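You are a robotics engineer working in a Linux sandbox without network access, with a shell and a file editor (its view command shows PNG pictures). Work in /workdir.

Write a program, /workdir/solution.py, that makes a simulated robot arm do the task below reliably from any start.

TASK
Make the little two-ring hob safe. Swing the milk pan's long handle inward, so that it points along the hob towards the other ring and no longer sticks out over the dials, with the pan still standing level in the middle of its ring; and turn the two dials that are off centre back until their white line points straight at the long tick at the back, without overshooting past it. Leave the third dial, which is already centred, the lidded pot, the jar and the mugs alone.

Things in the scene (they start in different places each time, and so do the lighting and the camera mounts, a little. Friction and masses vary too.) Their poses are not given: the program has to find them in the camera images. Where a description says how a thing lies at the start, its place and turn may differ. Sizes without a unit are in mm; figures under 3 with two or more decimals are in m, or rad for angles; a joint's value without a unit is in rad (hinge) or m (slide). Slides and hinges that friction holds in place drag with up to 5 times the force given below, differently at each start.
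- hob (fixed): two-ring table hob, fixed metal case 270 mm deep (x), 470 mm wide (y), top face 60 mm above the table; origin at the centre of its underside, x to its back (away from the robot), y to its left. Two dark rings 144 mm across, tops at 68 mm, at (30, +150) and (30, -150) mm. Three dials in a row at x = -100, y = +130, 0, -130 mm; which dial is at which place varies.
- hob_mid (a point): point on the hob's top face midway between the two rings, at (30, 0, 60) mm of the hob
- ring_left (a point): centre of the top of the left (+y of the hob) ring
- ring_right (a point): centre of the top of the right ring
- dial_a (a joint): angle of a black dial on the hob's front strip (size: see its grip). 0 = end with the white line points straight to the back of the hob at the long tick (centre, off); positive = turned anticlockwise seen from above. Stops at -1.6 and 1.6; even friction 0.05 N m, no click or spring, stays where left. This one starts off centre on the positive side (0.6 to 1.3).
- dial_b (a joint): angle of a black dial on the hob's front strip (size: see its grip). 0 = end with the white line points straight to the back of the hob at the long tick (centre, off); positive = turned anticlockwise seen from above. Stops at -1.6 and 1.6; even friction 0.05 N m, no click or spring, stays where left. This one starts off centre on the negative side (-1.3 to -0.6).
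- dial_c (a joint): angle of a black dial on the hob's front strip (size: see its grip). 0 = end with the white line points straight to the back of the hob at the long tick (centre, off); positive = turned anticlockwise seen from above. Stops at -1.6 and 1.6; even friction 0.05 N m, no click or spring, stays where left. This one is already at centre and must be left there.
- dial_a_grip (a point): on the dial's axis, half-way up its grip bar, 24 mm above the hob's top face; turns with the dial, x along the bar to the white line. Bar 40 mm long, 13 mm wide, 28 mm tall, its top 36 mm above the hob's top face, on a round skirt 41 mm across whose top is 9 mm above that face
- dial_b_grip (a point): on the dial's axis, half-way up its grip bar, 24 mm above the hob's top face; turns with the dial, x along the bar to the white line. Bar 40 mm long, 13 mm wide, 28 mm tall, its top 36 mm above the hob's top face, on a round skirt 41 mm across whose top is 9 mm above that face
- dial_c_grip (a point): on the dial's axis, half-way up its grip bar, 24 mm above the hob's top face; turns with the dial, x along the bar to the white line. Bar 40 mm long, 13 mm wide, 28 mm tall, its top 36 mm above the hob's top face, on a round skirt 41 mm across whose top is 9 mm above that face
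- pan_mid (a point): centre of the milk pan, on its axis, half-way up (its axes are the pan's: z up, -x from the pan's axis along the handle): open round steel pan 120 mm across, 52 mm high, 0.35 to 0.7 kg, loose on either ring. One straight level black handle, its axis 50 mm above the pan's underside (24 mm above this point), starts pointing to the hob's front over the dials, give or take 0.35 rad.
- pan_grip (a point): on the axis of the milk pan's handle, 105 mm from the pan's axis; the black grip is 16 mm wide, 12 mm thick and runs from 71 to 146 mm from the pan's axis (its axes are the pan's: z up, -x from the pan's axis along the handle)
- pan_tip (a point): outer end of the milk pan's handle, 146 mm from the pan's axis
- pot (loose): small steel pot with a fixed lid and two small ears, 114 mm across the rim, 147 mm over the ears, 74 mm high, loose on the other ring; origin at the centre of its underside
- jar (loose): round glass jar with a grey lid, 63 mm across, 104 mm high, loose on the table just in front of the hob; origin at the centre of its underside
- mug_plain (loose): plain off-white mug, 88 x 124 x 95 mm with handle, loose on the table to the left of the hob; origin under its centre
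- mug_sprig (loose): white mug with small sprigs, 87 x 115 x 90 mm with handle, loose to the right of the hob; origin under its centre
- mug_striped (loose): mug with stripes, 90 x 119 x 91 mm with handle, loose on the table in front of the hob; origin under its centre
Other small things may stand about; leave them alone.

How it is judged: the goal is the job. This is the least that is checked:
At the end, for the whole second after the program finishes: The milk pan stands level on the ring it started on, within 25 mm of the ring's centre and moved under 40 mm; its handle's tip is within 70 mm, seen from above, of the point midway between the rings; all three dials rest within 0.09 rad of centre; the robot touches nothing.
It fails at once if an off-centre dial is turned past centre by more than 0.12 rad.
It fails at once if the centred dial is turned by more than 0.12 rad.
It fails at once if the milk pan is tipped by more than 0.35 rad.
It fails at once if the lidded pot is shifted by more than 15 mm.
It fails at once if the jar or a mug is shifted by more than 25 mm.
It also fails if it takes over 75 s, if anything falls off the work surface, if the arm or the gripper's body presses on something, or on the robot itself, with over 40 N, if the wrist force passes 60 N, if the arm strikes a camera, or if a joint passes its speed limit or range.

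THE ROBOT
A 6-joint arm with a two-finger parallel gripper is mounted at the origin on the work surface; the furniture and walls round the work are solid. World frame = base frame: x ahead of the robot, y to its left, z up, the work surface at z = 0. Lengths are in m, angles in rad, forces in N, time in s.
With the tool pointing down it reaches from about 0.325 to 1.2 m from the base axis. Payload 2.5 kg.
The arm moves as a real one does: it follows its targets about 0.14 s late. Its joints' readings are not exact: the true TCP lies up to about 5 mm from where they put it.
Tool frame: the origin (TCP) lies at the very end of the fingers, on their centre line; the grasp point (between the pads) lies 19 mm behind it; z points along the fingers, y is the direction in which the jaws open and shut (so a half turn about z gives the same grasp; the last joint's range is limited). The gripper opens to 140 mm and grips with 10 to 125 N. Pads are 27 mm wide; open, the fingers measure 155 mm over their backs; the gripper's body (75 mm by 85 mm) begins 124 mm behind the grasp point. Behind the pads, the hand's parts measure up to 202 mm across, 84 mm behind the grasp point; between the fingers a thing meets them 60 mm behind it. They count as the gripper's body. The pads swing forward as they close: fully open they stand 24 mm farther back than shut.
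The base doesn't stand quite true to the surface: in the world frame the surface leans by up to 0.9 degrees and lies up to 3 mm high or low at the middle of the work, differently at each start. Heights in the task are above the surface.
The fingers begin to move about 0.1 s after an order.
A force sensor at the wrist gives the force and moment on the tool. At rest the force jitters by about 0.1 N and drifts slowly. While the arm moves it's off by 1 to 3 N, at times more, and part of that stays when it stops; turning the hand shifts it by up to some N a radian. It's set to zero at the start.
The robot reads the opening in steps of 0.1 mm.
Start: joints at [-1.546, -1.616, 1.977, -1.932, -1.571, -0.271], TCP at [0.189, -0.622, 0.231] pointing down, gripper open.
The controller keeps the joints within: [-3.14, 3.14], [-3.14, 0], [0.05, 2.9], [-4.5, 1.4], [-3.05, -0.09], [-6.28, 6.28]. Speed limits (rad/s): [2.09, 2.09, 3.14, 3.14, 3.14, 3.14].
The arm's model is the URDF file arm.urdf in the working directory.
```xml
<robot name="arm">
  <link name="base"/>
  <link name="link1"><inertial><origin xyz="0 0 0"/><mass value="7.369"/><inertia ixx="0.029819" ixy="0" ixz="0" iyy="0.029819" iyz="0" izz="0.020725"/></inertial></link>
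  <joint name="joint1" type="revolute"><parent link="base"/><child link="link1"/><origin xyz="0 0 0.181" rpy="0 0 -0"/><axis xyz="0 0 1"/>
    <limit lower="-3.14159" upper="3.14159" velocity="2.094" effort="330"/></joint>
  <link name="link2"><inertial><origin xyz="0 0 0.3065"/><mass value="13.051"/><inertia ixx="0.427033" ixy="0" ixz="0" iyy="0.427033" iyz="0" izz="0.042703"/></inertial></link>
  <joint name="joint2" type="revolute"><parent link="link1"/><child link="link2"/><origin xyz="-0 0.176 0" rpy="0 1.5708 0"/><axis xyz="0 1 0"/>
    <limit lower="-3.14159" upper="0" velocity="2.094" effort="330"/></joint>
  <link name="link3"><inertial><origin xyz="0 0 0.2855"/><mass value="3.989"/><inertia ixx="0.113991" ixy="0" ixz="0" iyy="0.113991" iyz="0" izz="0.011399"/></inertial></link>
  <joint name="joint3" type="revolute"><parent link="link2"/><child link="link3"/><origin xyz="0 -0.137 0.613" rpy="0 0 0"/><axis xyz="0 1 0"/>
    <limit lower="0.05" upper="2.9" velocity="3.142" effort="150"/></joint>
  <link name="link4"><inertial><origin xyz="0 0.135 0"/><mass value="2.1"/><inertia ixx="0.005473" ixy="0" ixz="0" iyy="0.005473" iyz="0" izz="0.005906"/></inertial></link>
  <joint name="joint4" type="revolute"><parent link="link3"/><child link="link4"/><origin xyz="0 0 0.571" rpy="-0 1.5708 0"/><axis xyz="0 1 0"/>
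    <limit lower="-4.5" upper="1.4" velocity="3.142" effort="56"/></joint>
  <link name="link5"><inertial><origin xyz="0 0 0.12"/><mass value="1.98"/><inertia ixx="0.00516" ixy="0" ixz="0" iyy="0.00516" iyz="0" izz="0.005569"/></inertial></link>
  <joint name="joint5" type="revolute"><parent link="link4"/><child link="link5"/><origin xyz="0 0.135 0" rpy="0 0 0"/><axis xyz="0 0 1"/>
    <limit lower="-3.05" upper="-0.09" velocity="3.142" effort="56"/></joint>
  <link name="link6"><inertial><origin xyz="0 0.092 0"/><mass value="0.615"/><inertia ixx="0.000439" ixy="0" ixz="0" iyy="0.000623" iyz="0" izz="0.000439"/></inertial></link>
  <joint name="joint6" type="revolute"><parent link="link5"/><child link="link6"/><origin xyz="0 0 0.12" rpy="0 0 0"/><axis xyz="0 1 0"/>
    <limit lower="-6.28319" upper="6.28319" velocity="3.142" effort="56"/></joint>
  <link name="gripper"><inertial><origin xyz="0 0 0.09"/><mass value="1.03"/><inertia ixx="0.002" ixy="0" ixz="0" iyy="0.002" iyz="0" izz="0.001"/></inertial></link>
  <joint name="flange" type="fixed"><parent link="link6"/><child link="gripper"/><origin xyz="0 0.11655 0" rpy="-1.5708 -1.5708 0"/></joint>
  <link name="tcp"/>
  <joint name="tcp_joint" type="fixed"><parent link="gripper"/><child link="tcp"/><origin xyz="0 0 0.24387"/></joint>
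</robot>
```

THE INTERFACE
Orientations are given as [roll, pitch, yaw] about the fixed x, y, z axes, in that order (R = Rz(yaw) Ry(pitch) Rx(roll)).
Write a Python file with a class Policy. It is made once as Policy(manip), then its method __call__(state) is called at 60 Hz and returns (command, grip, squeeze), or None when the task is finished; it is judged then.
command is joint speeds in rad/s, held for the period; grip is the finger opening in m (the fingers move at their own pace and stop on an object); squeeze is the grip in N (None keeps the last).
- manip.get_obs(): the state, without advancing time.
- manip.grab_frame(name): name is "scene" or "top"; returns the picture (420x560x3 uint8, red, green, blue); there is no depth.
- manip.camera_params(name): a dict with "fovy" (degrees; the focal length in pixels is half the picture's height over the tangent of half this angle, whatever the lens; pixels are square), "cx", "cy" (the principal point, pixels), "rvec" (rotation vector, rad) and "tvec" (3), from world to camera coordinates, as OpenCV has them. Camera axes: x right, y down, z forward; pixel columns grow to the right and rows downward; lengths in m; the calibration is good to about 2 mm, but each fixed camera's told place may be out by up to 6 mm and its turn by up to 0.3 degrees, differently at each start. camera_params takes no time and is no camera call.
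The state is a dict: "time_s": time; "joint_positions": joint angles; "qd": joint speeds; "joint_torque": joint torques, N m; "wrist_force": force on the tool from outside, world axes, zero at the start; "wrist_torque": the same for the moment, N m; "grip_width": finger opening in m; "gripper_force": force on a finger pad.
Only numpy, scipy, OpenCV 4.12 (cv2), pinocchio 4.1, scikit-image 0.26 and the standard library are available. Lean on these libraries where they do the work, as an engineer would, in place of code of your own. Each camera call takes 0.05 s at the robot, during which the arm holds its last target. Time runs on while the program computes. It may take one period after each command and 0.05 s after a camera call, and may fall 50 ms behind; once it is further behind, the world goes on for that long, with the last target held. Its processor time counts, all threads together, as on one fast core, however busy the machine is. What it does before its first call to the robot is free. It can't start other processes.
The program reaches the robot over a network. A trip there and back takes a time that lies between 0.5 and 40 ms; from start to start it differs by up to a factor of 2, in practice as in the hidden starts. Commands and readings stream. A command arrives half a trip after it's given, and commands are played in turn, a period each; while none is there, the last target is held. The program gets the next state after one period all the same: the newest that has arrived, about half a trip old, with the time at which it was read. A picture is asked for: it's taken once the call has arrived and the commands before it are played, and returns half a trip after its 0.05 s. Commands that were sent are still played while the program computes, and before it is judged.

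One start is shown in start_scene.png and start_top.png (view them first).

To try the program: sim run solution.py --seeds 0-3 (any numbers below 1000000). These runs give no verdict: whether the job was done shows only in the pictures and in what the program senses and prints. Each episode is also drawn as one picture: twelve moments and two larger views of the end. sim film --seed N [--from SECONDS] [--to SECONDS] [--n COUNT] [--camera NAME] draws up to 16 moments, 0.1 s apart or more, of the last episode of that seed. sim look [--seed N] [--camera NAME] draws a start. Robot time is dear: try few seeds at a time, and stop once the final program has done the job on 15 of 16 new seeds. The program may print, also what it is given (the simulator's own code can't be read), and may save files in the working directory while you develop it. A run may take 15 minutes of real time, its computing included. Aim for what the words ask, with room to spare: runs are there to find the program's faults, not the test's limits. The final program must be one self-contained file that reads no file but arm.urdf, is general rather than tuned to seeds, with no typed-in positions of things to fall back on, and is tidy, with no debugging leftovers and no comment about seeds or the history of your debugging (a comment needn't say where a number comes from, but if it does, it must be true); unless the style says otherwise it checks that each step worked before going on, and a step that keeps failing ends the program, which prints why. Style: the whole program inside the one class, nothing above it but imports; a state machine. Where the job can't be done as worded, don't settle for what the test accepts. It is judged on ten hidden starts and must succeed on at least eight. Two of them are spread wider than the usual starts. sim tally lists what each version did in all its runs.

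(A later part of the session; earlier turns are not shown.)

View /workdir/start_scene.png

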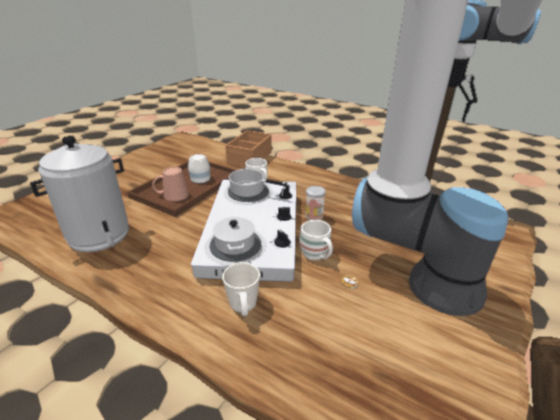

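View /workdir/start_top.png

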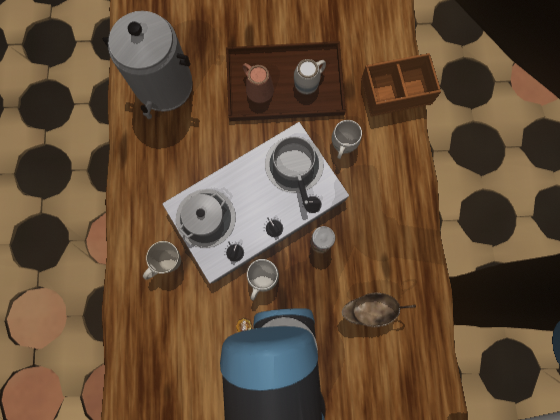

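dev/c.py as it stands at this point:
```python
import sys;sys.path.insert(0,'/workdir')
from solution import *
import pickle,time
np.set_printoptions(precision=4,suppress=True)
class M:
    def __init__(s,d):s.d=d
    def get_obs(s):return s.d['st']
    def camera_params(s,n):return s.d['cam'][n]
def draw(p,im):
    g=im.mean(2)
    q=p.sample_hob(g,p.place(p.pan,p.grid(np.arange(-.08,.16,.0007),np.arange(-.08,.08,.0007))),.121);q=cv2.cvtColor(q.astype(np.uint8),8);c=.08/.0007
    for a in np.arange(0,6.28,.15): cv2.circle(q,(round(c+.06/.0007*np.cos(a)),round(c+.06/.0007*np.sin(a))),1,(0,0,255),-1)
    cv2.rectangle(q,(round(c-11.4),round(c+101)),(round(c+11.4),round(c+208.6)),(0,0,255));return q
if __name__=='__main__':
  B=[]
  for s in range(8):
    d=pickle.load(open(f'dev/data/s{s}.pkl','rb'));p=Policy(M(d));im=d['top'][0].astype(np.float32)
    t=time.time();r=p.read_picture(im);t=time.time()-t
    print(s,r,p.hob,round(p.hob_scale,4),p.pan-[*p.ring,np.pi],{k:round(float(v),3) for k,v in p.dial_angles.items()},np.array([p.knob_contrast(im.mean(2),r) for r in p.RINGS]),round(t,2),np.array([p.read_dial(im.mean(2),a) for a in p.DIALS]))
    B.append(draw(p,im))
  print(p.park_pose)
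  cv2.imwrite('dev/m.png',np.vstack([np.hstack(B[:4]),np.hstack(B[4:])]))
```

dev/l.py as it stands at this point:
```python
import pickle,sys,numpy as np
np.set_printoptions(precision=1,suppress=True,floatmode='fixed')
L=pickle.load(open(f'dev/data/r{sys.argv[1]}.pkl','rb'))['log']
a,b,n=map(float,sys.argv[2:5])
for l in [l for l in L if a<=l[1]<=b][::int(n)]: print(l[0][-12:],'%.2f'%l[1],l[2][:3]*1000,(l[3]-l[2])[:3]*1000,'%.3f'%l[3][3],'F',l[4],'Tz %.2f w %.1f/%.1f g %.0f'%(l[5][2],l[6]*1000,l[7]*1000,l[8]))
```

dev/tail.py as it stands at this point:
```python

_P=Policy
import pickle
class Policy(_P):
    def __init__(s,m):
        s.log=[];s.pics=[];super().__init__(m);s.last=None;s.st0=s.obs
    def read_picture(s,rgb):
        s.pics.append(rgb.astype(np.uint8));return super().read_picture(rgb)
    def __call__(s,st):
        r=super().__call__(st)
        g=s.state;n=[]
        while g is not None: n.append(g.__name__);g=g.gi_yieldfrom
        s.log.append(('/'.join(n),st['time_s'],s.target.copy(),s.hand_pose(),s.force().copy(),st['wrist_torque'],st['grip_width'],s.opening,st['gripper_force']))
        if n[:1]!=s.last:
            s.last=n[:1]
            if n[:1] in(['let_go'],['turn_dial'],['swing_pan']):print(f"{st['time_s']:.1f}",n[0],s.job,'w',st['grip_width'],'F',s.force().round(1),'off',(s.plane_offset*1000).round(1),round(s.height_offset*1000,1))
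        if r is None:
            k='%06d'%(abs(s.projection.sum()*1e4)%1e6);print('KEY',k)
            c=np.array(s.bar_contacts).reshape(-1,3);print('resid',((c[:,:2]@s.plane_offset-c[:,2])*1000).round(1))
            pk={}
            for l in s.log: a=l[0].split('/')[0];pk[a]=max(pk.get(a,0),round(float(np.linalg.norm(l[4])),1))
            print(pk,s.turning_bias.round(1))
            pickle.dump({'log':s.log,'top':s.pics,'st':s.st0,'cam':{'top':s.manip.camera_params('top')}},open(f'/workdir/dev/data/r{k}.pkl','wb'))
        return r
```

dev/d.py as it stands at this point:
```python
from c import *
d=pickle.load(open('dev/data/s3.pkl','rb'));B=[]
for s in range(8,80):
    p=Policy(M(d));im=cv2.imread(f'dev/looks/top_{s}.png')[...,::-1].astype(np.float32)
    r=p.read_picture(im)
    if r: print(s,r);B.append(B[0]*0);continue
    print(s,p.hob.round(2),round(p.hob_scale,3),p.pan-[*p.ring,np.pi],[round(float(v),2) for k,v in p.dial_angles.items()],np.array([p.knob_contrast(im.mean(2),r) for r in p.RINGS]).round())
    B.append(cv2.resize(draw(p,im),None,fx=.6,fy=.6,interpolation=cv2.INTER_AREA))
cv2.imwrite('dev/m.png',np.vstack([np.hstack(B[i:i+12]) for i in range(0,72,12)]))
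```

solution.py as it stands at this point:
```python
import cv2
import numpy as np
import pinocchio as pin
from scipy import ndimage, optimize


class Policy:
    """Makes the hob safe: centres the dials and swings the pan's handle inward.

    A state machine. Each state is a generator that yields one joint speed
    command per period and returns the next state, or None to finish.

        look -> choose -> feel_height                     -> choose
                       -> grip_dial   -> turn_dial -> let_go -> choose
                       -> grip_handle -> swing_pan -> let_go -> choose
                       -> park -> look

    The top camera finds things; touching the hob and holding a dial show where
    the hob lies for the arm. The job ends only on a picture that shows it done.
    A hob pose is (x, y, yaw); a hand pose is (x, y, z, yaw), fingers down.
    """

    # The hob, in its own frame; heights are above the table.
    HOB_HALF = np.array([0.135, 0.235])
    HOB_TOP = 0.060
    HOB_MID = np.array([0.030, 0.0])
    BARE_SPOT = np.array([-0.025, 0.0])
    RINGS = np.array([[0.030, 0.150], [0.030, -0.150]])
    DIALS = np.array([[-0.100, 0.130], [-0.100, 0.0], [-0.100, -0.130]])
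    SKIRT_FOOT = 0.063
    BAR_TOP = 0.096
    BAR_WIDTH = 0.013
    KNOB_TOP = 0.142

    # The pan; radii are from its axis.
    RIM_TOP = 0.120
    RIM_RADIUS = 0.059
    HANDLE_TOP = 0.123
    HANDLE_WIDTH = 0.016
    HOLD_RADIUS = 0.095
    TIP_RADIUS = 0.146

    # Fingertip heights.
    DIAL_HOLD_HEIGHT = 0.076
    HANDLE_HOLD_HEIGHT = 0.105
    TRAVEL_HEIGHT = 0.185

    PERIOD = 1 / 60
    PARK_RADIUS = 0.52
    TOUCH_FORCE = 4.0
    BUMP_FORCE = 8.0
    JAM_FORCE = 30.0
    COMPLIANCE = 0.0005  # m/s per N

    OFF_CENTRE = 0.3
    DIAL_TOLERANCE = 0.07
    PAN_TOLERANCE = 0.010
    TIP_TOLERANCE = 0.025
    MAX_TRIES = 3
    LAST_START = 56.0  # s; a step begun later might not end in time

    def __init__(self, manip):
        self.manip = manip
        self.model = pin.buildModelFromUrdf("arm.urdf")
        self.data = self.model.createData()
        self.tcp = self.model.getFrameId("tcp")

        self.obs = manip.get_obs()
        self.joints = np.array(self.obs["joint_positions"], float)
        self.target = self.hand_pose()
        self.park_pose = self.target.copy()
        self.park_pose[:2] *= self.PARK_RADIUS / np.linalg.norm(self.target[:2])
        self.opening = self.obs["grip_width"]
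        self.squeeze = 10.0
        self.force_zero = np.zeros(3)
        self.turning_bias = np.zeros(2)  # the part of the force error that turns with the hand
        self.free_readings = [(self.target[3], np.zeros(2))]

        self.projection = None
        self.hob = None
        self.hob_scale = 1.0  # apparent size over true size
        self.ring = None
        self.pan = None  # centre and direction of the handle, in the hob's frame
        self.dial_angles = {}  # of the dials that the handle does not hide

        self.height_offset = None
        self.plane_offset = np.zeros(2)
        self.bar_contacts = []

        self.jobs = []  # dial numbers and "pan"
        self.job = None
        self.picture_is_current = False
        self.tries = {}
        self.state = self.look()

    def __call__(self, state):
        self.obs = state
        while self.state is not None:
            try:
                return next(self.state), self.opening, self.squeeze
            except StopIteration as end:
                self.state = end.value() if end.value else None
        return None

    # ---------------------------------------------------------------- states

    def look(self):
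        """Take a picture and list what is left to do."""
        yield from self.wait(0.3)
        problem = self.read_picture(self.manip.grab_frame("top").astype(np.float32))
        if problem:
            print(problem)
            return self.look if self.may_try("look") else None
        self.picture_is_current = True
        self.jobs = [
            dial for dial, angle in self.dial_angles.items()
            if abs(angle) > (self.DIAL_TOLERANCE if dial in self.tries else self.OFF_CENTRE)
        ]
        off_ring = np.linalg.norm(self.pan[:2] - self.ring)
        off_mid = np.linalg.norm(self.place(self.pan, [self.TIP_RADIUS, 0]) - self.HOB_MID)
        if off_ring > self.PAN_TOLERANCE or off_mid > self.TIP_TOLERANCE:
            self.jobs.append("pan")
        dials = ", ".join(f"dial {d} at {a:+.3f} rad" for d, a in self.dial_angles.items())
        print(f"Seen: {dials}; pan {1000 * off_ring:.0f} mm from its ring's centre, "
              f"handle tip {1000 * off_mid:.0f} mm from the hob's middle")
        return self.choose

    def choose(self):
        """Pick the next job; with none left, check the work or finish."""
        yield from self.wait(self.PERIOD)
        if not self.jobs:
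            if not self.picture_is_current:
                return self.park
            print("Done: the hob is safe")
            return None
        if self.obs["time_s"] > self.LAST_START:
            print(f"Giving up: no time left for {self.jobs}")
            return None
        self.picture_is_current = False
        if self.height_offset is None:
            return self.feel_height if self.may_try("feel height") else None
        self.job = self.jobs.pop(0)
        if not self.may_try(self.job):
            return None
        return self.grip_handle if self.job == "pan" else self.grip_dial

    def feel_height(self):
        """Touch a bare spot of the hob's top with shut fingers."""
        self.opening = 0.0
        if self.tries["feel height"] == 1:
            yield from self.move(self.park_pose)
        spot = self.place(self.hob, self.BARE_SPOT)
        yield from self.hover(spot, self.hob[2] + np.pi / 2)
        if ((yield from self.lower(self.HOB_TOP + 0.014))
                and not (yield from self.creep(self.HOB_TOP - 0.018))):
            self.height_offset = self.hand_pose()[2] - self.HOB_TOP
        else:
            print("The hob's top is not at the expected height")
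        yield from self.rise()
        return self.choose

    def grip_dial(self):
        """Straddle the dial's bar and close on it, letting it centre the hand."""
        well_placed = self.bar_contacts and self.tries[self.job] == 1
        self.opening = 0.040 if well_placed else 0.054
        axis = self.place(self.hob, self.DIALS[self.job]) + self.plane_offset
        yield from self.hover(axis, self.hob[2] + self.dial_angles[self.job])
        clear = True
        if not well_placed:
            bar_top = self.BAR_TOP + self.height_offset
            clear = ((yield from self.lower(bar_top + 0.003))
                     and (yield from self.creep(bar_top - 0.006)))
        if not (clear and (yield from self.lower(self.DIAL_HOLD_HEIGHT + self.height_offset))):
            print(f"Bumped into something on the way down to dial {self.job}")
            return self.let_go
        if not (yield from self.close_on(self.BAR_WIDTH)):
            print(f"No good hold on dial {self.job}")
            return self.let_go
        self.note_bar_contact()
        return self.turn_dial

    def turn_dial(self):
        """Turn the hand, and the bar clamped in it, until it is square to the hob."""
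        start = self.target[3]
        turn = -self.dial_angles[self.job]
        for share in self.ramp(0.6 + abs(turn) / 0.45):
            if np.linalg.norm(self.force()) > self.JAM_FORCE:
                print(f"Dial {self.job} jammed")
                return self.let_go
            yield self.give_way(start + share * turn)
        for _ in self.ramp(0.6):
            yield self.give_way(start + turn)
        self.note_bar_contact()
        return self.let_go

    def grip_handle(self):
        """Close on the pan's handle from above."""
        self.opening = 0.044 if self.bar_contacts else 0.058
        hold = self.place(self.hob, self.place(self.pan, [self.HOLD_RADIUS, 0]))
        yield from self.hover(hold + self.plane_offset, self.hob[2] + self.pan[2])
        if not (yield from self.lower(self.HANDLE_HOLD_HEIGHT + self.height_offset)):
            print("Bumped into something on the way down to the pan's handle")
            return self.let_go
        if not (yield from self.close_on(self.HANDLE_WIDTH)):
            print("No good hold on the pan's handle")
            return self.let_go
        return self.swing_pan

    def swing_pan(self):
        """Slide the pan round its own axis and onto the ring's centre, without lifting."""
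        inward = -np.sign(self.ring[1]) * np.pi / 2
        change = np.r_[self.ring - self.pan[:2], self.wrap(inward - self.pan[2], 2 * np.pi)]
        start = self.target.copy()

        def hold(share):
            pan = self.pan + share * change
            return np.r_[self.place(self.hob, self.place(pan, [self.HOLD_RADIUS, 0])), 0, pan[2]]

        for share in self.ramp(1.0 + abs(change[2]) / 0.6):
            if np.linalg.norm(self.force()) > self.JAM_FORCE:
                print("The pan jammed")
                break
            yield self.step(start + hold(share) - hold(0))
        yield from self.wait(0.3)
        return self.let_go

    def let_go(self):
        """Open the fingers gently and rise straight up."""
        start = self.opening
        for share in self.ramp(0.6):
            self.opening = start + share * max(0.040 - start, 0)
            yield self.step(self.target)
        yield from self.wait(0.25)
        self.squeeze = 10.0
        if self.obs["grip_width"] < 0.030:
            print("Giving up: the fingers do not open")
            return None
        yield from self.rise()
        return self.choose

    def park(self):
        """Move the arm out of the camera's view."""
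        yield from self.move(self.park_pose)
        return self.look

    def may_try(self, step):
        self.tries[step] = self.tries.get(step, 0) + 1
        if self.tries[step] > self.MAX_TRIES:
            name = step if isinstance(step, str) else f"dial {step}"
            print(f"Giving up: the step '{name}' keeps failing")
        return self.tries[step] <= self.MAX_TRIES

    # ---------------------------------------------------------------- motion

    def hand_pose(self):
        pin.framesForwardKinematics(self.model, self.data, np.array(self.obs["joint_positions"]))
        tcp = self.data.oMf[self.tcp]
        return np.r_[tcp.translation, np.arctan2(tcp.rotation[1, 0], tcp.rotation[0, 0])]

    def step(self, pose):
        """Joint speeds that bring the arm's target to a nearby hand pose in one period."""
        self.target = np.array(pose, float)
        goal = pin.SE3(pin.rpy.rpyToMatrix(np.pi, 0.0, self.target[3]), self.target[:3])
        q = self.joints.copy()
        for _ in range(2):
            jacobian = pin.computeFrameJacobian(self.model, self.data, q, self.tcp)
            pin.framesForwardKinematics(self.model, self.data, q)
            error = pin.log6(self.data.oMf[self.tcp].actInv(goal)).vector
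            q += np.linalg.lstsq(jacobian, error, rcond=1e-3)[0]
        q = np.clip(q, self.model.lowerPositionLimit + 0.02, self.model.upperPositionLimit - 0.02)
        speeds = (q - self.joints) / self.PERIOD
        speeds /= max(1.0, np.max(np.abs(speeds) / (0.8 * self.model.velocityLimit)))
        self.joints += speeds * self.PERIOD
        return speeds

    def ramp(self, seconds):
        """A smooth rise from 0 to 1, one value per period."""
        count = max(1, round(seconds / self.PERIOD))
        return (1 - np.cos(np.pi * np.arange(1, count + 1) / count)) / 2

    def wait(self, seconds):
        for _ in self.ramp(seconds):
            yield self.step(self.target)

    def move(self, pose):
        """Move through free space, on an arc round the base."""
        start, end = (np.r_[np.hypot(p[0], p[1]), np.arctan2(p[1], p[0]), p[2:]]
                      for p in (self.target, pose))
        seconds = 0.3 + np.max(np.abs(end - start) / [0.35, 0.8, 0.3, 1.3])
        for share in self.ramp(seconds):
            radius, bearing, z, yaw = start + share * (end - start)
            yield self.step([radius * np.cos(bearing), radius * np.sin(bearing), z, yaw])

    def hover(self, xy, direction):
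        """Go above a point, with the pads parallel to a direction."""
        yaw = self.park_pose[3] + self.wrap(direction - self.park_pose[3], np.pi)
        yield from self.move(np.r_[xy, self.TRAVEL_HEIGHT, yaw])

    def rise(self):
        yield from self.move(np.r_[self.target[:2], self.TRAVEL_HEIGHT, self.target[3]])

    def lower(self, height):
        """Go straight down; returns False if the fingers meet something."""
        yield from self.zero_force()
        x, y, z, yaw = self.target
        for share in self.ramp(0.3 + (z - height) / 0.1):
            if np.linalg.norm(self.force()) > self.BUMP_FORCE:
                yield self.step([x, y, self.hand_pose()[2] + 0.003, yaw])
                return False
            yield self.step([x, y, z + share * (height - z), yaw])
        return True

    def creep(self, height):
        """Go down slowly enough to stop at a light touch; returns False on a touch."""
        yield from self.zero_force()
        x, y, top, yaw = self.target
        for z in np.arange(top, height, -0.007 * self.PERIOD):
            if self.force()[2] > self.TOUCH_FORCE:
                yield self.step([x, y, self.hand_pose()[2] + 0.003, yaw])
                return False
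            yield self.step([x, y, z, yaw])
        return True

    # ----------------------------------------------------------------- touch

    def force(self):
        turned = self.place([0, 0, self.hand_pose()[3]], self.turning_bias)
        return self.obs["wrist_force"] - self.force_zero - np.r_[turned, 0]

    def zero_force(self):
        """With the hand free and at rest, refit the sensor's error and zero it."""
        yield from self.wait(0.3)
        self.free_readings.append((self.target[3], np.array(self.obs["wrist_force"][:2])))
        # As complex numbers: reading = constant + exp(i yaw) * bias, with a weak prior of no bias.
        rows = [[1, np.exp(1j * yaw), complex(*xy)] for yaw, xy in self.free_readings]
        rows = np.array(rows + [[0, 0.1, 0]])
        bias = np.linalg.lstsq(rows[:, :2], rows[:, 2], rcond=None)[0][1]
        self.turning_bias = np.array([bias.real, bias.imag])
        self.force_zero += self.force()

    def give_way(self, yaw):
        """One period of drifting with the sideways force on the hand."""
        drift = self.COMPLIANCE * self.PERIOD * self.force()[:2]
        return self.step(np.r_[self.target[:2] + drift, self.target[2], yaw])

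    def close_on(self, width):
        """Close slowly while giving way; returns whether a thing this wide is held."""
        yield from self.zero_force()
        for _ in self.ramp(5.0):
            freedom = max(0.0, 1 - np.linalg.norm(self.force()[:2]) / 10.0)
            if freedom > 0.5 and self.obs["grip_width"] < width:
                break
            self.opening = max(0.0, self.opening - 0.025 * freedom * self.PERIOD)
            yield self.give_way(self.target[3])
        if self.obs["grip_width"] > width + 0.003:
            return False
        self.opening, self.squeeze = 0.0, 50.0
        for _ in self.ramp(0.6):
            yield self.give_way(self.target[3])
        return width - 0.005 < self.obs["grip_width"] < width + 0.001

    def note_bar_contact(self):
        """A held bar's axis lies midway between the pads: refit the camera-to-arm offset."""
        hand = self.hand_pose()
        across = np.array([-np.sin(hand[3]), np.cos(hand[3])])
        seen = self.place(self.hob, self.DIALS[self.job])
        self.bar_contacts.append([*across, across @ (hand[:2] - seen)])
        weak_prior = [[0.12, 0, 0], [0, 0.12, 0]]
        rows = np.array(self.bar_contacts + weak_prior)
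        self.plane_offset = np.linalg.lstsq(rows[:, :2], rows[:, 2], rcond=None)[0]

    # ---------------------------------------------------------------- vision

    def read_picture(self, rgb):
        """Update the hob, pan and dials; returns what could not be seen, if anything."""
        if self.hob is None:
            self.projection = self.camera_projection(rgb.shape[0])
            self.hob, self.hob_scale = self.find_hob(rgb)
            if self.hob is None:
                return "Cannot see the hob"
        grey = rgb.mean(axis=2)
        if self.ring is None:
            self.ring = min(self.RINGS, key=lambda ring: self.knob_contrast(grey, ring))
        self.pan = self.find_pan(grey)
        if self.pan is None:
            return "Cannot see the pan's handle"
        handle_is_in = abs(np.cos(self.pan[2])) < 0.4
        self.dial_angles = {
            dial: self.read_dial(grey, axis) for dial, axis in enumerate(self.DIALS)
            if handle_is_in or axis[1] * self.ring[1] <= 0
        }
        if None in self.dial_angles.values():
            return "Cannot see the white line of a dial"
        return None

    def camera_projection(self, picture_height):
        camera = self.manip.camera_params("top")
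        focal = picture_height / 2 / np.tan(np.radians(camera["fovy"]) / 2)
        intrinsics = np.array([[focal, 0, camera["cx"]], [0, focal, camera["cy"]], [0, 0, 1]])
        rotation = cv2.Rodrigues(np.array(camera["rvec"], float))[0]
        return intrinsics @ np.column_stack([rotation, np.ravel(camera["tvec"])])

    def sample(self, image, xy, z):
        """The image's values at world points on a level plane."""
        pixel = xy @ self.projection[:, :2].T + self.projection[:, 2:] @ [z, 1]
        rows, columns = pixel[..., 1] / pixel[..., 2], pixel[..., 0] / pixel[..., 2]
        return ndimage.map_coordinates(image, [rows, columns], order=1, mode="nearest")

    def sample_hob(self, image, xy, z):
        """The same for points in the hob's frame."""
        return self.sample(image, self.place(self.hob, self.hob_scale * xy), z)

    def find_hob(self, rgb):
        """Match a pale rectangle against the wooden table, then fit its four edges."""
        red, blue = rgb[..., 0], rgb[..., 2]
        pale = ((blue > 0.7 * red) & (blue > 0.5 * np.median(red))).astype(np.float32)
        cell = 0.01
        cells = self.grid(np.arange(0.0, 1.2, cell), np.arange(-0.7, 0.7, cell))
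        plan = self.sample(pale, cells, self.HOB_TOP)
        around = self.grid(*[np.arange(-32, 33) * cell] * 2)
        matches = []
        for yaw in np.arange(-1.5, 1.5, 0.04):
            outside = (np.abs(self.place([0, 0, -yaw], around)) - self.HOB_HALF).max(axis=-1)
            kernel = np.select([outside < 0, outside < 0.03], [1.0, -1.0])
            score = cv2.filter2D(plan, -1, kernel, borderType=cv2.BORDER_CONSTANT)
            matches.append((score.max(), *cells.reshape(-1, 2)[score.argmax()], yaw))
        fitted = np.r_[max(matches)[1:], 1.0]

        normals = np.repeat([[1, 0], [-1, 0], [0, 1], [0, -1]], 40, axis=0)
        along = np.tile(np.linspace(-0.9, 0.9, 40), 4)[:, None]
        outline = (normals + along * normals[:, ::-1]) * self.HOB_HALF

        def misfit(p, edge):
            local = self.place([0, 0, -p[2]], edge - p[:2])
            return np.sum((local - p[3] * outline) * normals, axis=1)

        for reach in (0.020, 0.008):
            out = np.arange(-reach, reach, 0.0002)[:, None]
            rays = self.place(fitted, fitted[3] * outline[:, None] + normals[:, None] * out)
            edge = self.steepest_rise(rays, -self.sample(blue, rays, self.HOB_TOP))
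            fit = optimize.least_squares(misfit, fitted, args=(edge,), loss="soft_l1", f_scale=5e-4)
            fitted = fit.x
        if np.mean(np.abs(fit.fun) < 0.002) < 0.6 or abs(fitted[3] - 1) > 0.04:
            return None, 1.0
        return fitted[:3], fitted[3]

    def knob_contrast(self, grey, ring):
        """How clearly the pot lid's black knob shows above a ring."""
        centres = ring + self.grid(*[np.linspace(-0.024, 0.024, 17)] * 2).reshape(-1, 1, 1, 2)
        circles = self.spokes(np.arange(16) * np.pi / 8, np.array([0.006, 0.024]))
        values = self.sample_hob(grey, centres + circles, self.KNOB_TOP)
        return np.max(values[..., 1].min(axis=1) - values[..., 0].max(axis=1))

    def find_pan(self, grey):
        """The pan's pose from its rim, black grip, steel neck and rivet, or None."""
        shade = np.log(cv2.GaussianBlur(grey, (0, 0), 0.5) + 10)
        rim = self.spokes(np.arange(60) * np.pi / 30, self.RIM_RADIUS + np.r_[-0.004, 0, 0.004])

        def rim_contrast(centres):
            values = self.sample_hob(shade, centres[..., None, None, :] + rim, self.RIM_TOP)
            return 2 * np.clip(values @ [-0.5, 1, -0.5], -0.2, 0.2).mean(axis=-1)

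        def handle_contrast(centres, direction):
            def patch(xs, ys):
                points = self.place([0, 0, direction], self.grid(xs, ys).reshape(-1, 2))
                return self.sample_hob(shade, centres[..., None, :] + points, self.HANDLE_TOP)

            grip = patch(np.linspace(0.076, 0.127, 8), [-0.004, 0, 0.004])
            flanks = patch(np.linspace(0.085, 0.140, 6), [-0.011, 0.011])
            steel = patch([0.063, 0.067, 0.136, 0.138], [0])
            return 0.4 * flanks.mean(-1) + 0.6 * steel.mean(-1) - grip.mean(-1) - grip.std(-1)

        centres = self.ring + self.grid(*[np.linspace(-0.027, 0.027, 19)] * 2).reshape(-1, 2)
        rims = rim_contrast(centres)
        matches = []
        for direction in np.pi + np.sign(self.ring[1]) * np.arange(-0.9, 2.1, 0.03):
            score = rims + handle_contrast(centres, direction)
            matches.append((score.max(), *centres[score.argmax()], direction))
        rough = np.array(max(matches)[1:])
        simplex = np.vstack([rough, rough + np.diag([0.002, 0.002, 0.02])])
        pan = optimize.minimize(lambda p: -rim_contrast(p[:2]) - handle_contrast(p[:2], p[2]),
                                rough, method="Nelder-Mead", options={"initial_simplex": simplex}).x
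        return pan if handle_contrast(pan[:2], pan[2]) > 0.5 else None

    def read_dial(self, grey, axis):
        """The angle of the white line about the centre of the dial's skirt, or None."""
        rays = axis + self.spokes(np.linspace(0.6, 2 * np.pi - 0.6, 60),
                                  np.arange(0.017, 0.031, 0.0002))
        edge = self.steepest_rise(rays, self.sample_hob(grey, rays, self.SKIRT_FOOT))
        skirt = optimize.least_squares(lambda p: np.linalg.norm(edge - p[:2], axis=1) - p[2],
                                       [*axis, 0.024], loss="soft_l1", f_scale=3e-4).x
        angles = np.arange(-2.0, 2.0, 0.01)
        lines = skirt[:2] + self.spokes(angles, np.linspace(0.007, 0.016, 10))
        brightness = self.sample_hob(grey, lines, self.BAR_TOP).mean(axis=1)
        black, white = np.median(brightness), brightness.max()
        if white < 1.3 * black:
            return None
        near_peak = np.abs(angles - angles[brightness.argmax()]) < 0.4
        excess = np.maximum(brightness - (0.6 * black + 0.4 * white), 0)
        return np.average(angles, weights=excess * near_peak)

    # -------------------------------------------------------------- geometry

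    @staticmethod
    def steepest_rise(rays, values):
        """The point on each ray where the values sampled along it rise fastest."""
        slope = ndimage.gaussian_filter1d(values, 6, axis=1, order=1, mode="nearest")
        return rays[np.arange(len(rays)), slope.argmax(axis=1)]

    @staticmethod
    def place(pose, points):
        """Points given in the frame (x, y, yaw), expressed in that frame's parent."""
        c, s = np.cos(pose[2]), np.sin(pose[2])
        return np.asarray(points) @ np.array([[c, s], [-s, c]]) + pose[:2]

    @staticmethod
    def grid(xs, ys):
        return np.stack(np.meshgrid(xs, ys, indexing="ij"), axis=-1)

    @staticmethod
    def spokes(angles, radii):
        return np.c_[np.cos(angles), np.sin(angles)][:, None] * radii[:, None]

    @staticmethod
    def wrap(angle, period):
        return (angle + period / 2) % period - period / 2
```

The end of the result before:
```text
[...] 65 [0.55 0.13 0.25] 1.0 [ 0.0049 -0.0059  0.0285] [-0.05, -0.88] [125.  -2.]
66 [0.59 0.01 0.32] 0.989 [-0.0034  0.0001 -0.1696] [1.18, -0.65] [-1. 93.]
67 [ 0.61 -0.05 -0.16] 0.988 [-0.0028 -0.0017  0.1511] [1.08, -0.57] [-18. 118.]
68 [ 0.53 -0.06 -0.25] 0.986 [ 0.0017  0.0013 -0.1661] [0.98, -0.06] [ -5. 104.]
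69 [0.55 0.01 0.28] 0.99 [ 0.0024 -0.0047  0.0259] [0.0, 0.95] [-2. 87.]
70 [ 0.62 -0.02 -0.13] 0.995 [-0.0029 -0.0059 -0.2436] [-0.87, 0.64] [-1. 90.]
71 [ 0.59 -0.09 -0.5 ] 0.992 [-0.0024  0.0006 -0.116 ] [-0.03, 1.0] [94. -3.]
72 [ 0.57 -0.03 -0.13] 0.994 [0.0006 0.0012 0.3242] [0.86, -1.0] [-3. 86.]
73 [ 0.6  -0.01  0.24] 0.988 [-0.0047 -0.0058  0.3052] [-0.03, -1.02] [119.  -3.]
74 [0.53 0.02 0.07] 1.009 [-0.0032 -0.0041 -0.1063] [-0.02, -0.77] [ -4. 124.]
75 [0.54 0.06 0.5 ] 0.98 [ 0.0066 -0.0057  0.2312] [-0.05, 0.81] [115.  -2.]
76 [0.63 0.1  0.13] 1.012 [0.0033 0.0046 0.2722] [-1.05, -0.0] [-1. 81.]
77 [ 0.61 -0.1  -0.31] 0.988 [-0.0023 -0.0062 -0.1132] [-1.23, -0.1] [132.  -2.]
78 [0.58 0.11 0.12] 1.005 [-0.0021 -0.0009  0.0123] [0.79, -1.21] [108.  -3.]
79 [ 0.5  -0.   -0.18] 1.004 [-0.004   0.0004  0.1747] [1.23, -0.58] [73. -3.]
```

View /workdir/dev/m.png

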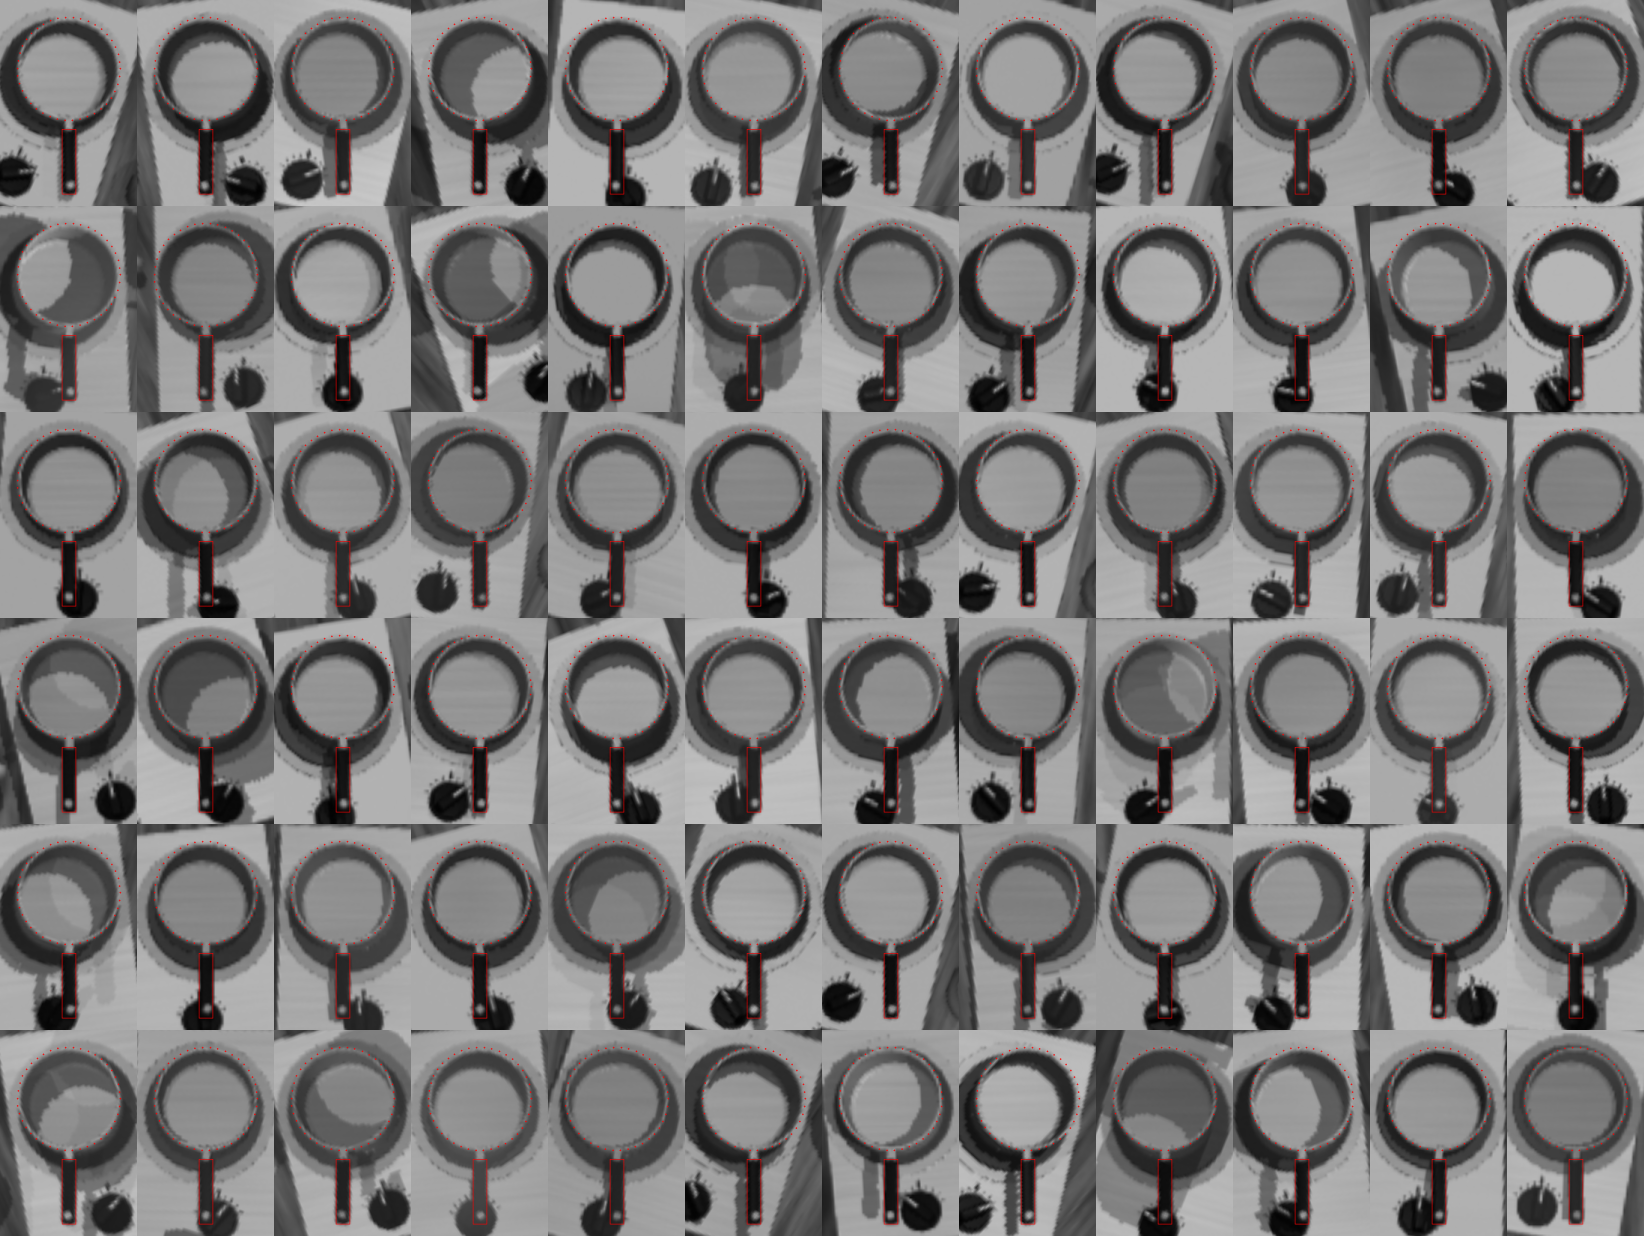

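```bash
cd /workdir; cat > dev/e.py <<'E'
from c import *
A=[]
for k in sys.argv[1:]:
    d=pickle.load(open(f'dev/data/r{k}.pkl','rb'));p=Policy(M(d));p.read_picture(d['top'][0].astype(np.float32));im=d['top'][-1].astype(np.float32);p.read_picture(im)
    col=[]
    for i,a in enumerate(p.DIALS):
        def px(xy,z):
            h=p.projection@np.r_[p.place(p.hob,p.hob_scale*np.array(xy)),z,1];return h[:2]/h[2]
        c=px(a,.08).round().astype(int);Z=12
        q=(255*(im[c[1]-12:c[1]+12,c[0]-12:c[0]+12,::-1]/255)**.6).astype(np.uint8);q=cv2.resize(q,None,fx=Z,fy=Z,interpolation=cv2.INTER_NEAREST)
        P=np.array([(px(a+o,.096)-c+12.5)*Z for o in([.02,.0065],[.02,-.0065],[-.02,-.0065],[-.02,.0065])])
        cv2.polylines(q,[P.round().astype(np.int32)],True,(0,0,255),1,cv2.LINE_AA);cv2.putText(q,'%.3f'%p.dial_angles[i],(3,16),0,.6,(255,0,0),2);col.append(q)
    A.append(np.vstack(col))
cv2.imwrite('dev/m.png',np.hstack(A))
E
python3 dev/e.py 146496 381629 111094 218017 148003; python3 dev/l.py 381629 56.6 59.5 9
```

View /workdir/dev/m.png

```text
ial/close_on 56.61 [551.5 -20.6  73.5] [-0.0  0.0  0.0] 0.012 F [ 0.1 -0.2 -0.0] Tz 0.12 w 26.5/23.3 g 0
ial/close_on 56.76 [551.5 -20.6  73.5] [-0.0 -0.0  0.0] 0.012 F [-0.0  0.1  0.1] Tz 0.12 w 22.8/19.6 g 0
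ial/close_on 56.91 [551.5 -20.6  73.5] [0.0 0.0 0.0] 0.012 F [ 0.0 -0.1 -0.0] Tz 0.11 w 19.1/15.9 g 0
ial/close_on 57.06 [551.5 -20.6  73.5] [ 0.0  0.0 -0.0] 0.012 F [0.1 4.3 2.0] Tz 0.18 w 15.4/12.5 g 2
ial/close_on 57.21 [551.7 -20.1  73.5] [0.1 0.1 0.1] 0.013 F [2.8 5.3 0.3] Tz 0.19 w 12.6/11.1 g 10
ial/close_on 57.36 [551.8 -19.9  73.5] [ 0.1 -0.1  0.1] 0.012 F [-0.6  2.4  4.0] Tz 0.17 w 11.8/0.0 g 26
ial/close_on 57.51 [551.6 -19.7  73.5] [ 0.3 -0.2  0.3] 0.012 F [-2.2  0.6  5.8] Tz 0.18 w 10.6/0.0 g 51
ial/close_on 57.66 [551.5 -19.7  73.5] [ 0.3 -0.1  0.3] 0.012 F [-0.0 -0.5  3.2] Tz 0.17 w 10.6/0.0 g 51
ial/close_on 57.81 [551.6 -19.8  73.5] [ 0.3 -0.1  0.3] 0.012 F [ 1.0 -0.3  2.5] Tz 0.18 w 10.6/0.0 g 51
turn_dial 57.96 [551.6 -19.8  73.5] [ 0.3 -0.1  0.3] 0.013 F [0.1 0.0 3.3] Tz 0.15 w 10.6/0.0 g 51
turn_dial 58.11 [551.6 -19.8  73.5] [ 0.3 -0.1  0.3] 0.017 F [-0.3 -0.2  3.7] Tz 0.06 w 10.6/0.0 g 51
turn_dial 58.26 [551.6 -19.8  73.5] [ 0.3 -0.1  0.3] 0.032 F [-0.3  0.2  3.2] Tz 0.06 w 10.6/0.0 g 51
turn_dial 58.41 [551.6 -19.8  73.5] [ 0.3 -0.1  0.3] 0.053 F [0.5 0.0 3.1] Tz 0.05 w 10.6/0.0 g 51
turn_dial 58.56 [551.6 -19.8  73.5] [ 0.3 -0.1  0.3] 0.071 F [0.1 0.0 3.5] Tz 0.04 w 10.6/0.0 g 51
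turn_dial 58.71 [551.6 -19.8  73.5] [ 0.3 -0.1  0.3] 0.081 F [0.2 0.0 3.4] Tz 0.04 w 10.6/0.0 g 51
turn_dial 58.86 [551.6 -19.8  73.5] [ 0.3 -0.1  0.2] 0.083 F [0.2 0.1 3.3] Tz 0.04 w 10.6/0.0 g 51
turn_dial 59.01 [551.6 -19.8  73.5] [ 0.3 -0.1  0.3] 0.083 F [-0.0  0.2  3.4] Tz 0.05 w 10.6/0.0 g 51
turn_dial 59.16 [551.6 -19.8  73.5] [ 0.3 -0.1  0.3] 0.083 F [-0.1  0.2  3.6] Tz 0.06 w 10.6/0.0 g 51
let_go 59.31 [551.6 -19.8  73.5] [ 0.3 -0.1  0.3] 0.083 F [0.1 0.0 3.5] Tz 0.04 w 10.6/3.6 g 51
let_go 59.46 [551.6 -19.8  73.5] [ 0.3 -0.1  0.3] 0.083 F [ 0.1 -0.0  3.3] Tz 0.05 w 10.6/16.5 g 51
```

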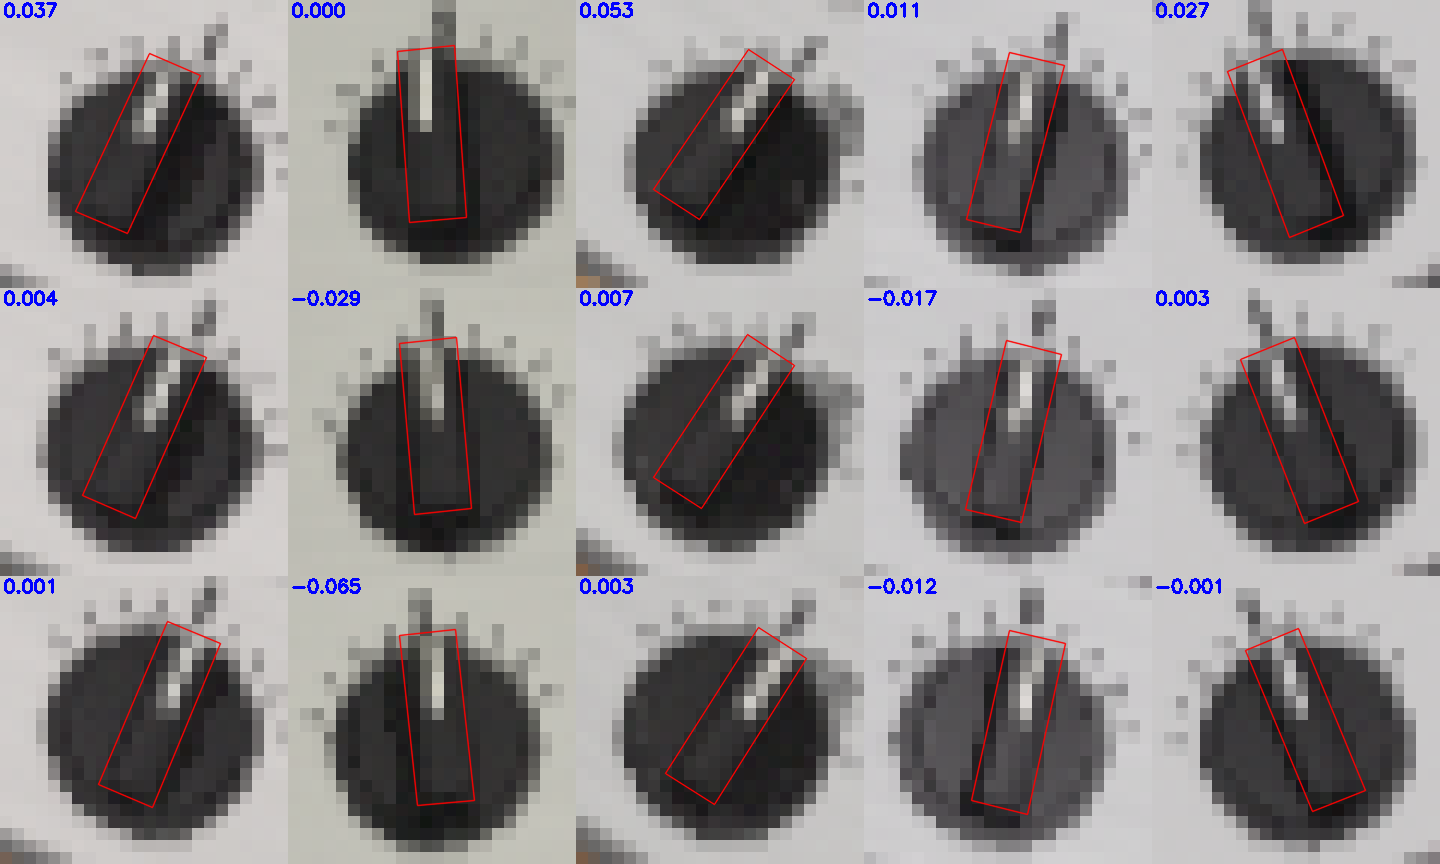

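```bash
cd /workdir; python3 - <<'E'
s=open('solution.py').read()
def R(a,b):
    global s
    assert s.count(a)==1,a
    s=s.replace(a,b)
R('''        self.jobs = [
            dial for dial, angle in self.dial_angles.items()
            if abs(angle) > (self.DIAL_TOLERANCE if dial in self.tries else self.OFF_CENTRE)
        ]
''','''        self.jobs = [dial for dial in self.dial_angles if self.needs_turning(dial)]
''')
R('''    def may_try(self, step):
''','''    def needs_turning(self, dial):
        """A dial once handled must both feel centred (fine) and look centred (coarse)."""
        seen = abs(self.dial_angles[dial])
        if dial not in self.tries:
            return seen > self.OFF_CENTRE
        return not self.felt_centred[dial] or seen > self.LINE_READING_ERROR

    def may_try(self, step):
''')
R("    DIAL_TOLERANCE = 0.07\n","    LINE_READING_ERROR = 0.11  # the white line is only about a pixel wide\n")
R("        self.job = None\n","        self.job = None\n        self.felt_centred = {}\n")
R('''        well_placed = self.bar_contacts and self.tries[self.job] == 1
''','''        self.felt_centred[self.job] = False
        well_placed = bool(self.bar_contacts)
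''')
R('''down to dial {self.job}")
''','''down to dial {self.job}")
            self.bar_contacts.clear()
''')
R('''down to the pan's handle")
''','''down to the pan's handle")
            self.bar_contacts.clear()
''')
R('''            yield self.give_way(start + turn)
        self.note_bar_contact()
''','''            yield self.give_way(start + turn)
        # A bar askew between the pads would hold them apart.
        bar_is_flat = abs(self.obs["grip_width"] + self.PAD_GIVE - self.BAR_WIDTH) < 0.0008
        hand_is_square = abs(self.wrap(self.hand_pose()[3] - self.hob[2], np.pi)) < 0.01
        if bar_is_flat and hand_is_square:
            self.felt_centred[self.job] = True
            self.note_bar_contact()
        else:
            print(f"Dial {self.job} does not feel centred")
''')
R('''        return width - 0.005 < self.obs["grip_width"] < width + 0.001''','''        return abs(self.obs["grip_width"] + self.PAD_GIVE - width) < 0.003''')
R("    PARK_RADIUS = 0.52\n","    PARK_RADIUS = 0.52\n    PAD_GIVE = 0.0025  # a firmly held thing reads this much narrower than it is\n")
R("[0.35, 0.8, 0.3, 1.3]","[0.35, 0.9, 0.3, 1.5]")
R("LAST_START = 56.0","LAST_START = 57.0")
R('''        if self.tries["feel height"] == 1:
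            yield from self.move(self.park_pose)
''','''        if self.tries["feel height"] == 1:
            yield from self.move(self.park_pose)  # draw the hand in before swinging round
''')
open('solution.py','w').write(s)
E
cat > dev/f.py <<'E'
from c import *
import glob
D=[pickle.load(open(f,'rb')) for f in sorted(glob.glob('dev/data/r*.pkl'))]
for z in (.060,.061,.062,.063):
    Policy.SKIRT_FOOT=z;o=[]
    for d in D:
        p=Policy(M(d));p.read_picture(d['top'][-1].astype(np.float32));o.append(list(p.dial_angles.values()))
    o=np.array(o);print(z,o.mean(0),np.sqrt((o**2).mean()),abs(o).max())
rng=np.random.default_rng(0);d=pickle.load(open('dev/data/s3.pkl','rb'));bad=0;rat=[]
for s in range(80):
    im=cv2.imread(f'dev/looks/top_{s}.png')[...,::-1].astype(np.float32)
    p=Policy(M(d));p.read_picture(im);q=np.array([[.05,0]]);rat.append(p.sample_hob(im[...,2],q,.06)/p.sample_hob(im[...,0],q,.06))
    g=rng.choice([.5,1.5])*(1+rng.choice([-.08,.08])*np.array([1,0,-1]))
    q=Policy(M(d));r=q.read_picture(np.clip(im*g+rng.normal(0,2,im.shape),0,255).astype(np.float32))
    if r or abs(p.hob-q.hob).max()>.003 or (abs(p.pan-q.pan)>[.003,.003,.03]).any() or max(abs(p.dial_angles[k]-q.dial_angles[k]) for k in p.dial_angles)>.04: bad+=1;print(s,g,r)
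print('bad',bad,min(rat),max(rat))
E
python3 dev/f.py
```

```text
0.06 [-0.0137 -0.0154 -0.0036] 0.023603995557625875 0.05680554575027484
0.061 [-0.0004 -0.0132 -0.0075] 0.022083964177322935 0.061112065397530786
0.062 [ 0.0127 -0.0093 -0.0108] 0.022901385124250176 0.06339371633733265
0.063 [ 0.0252 -0.0057 -0.0144] 0.026600860540066374 0.0648008594933155
71 [0.54 0.5  0.46] Cannot see the pan's handle
bad 1 [0.9191] [1.0794]
```

```bash
cd /workdir; sed -i 's/SKIRT_FOOT = 0.063/SKIRT_FOOT = 0.061/; s/(0, 0), 0.5) + 10)/(0, 0), 0.5) + 0.1 * grey.mean())/; s/pan\[2\]) > 0.5 else None/pan[2]) > 0.4 else None/' solution.py; sed -i 's/for z in (.060,.061,.062,.063)/for z in (.061,)/' dev/f.py; python3 dev/f.py; sim run solution.py --seeds 1000-1003
```

```text
0.061 [-0.0004 -0.0132 -0.0075] 0.022083964177322935 0.061112065397530786
bad 0 [0.9191] [1.0794]
seed 1000: ran (47.05 s, 0.35 s of it while the program computed)
  peaks (forces smoothed over 0.04 s; joint_speed as a share of its limit): {'wrist_N': 22.83, 'joint_speed': 0.55}
  printed:
    Seen: dial 1 at -0.913 rad, dial 2 at +0.646 rad; pan 6 mm from its ring's centre, handle tip 237 mm from the hob's middle
    Seen: dial 0 at -0.011 rad, dial 1 at +0.062 rad, dial 2 at +0.016 rad; pan 5 mm from its ring's centre, handle tip 9 mm from the hob's middle
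    Done: the hob is safe
seed 1001: ran (51.3 s, 0.36 s of it while the program computed)
  peaks (forces smoothed over 0.04 s; joint_speed as a share of its limit): {'wrist_N': 15.1, 'joint_speed': 0.58}
  printed:
    Seen: dial 1 at -0.995 rad, dial 2 at +0.722 rad; pan 8 mm from its ring's centre, handle tip 218 mm from the hob's middle
    Seen: dial 0 at -0.023 rad, dial 1 at -0.064 rad, dial 2 at -0.016 rad; pan 4 mm from its ring's centre, handle tip 2 mm from the hob's middle
    Done: the hob is safe
seed 1002: ran (45.11 s, 0.35 s of it while the program computed)
  peaks (forces smoothed over 0.04 s; joint_speed as a share of its limit): {'wrist_N': 15.74, 'joint_speed': 0.69}
  printed:
    Seen: dial 0 at -0.811 rad, dial 1 at +1.197 rad; pan 4 mm from its ring's centre, handle tip 188 mm from the hob's middle
    Seen: dial 0 at -0.025 rad, dial 1 at -0.016 rad, dial 2 at -0.035 rad; pan 2 mm from its ring's centre, handle tip 4 mm from the hob's middle
    Done: the hob is safe
seed 1003: ran (44.88 s, 0.34 s of it while the program computed)
  peaks (forces smoothed over 0.04 s; joint_speed as a share of its limit): {'wrist_N': 27.62, 'joint_speed': 0.75}
  printed:
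    Seen: dial 1 at +0.828 rad, dial 2 at -0.919 rad; pan 4 mm from its ring's centre, handle tip 173 mm from the hob's middle
    Seen: dial 0 at +0.021 rad, dial 1 at +0.019 rad, dial 2 at +0.020 rad; pan 1 mm from its ring's centre, handle tip 3 mm from the hob's middle
    Done: the hob is safe
seed 1000 drawn, picture: /workdir/pics/film_17_1000.png
seed 1001 drawn, picture: /workdir/pics/film_17_1001.png
seed 1002 drawn, picture: /workdir/pics/film_17_1002.png
seed 1003 drawn, picture: /workdir/pics/film_17_1003.png
4 run
```

View /workdir/pics/film_17_1001.png

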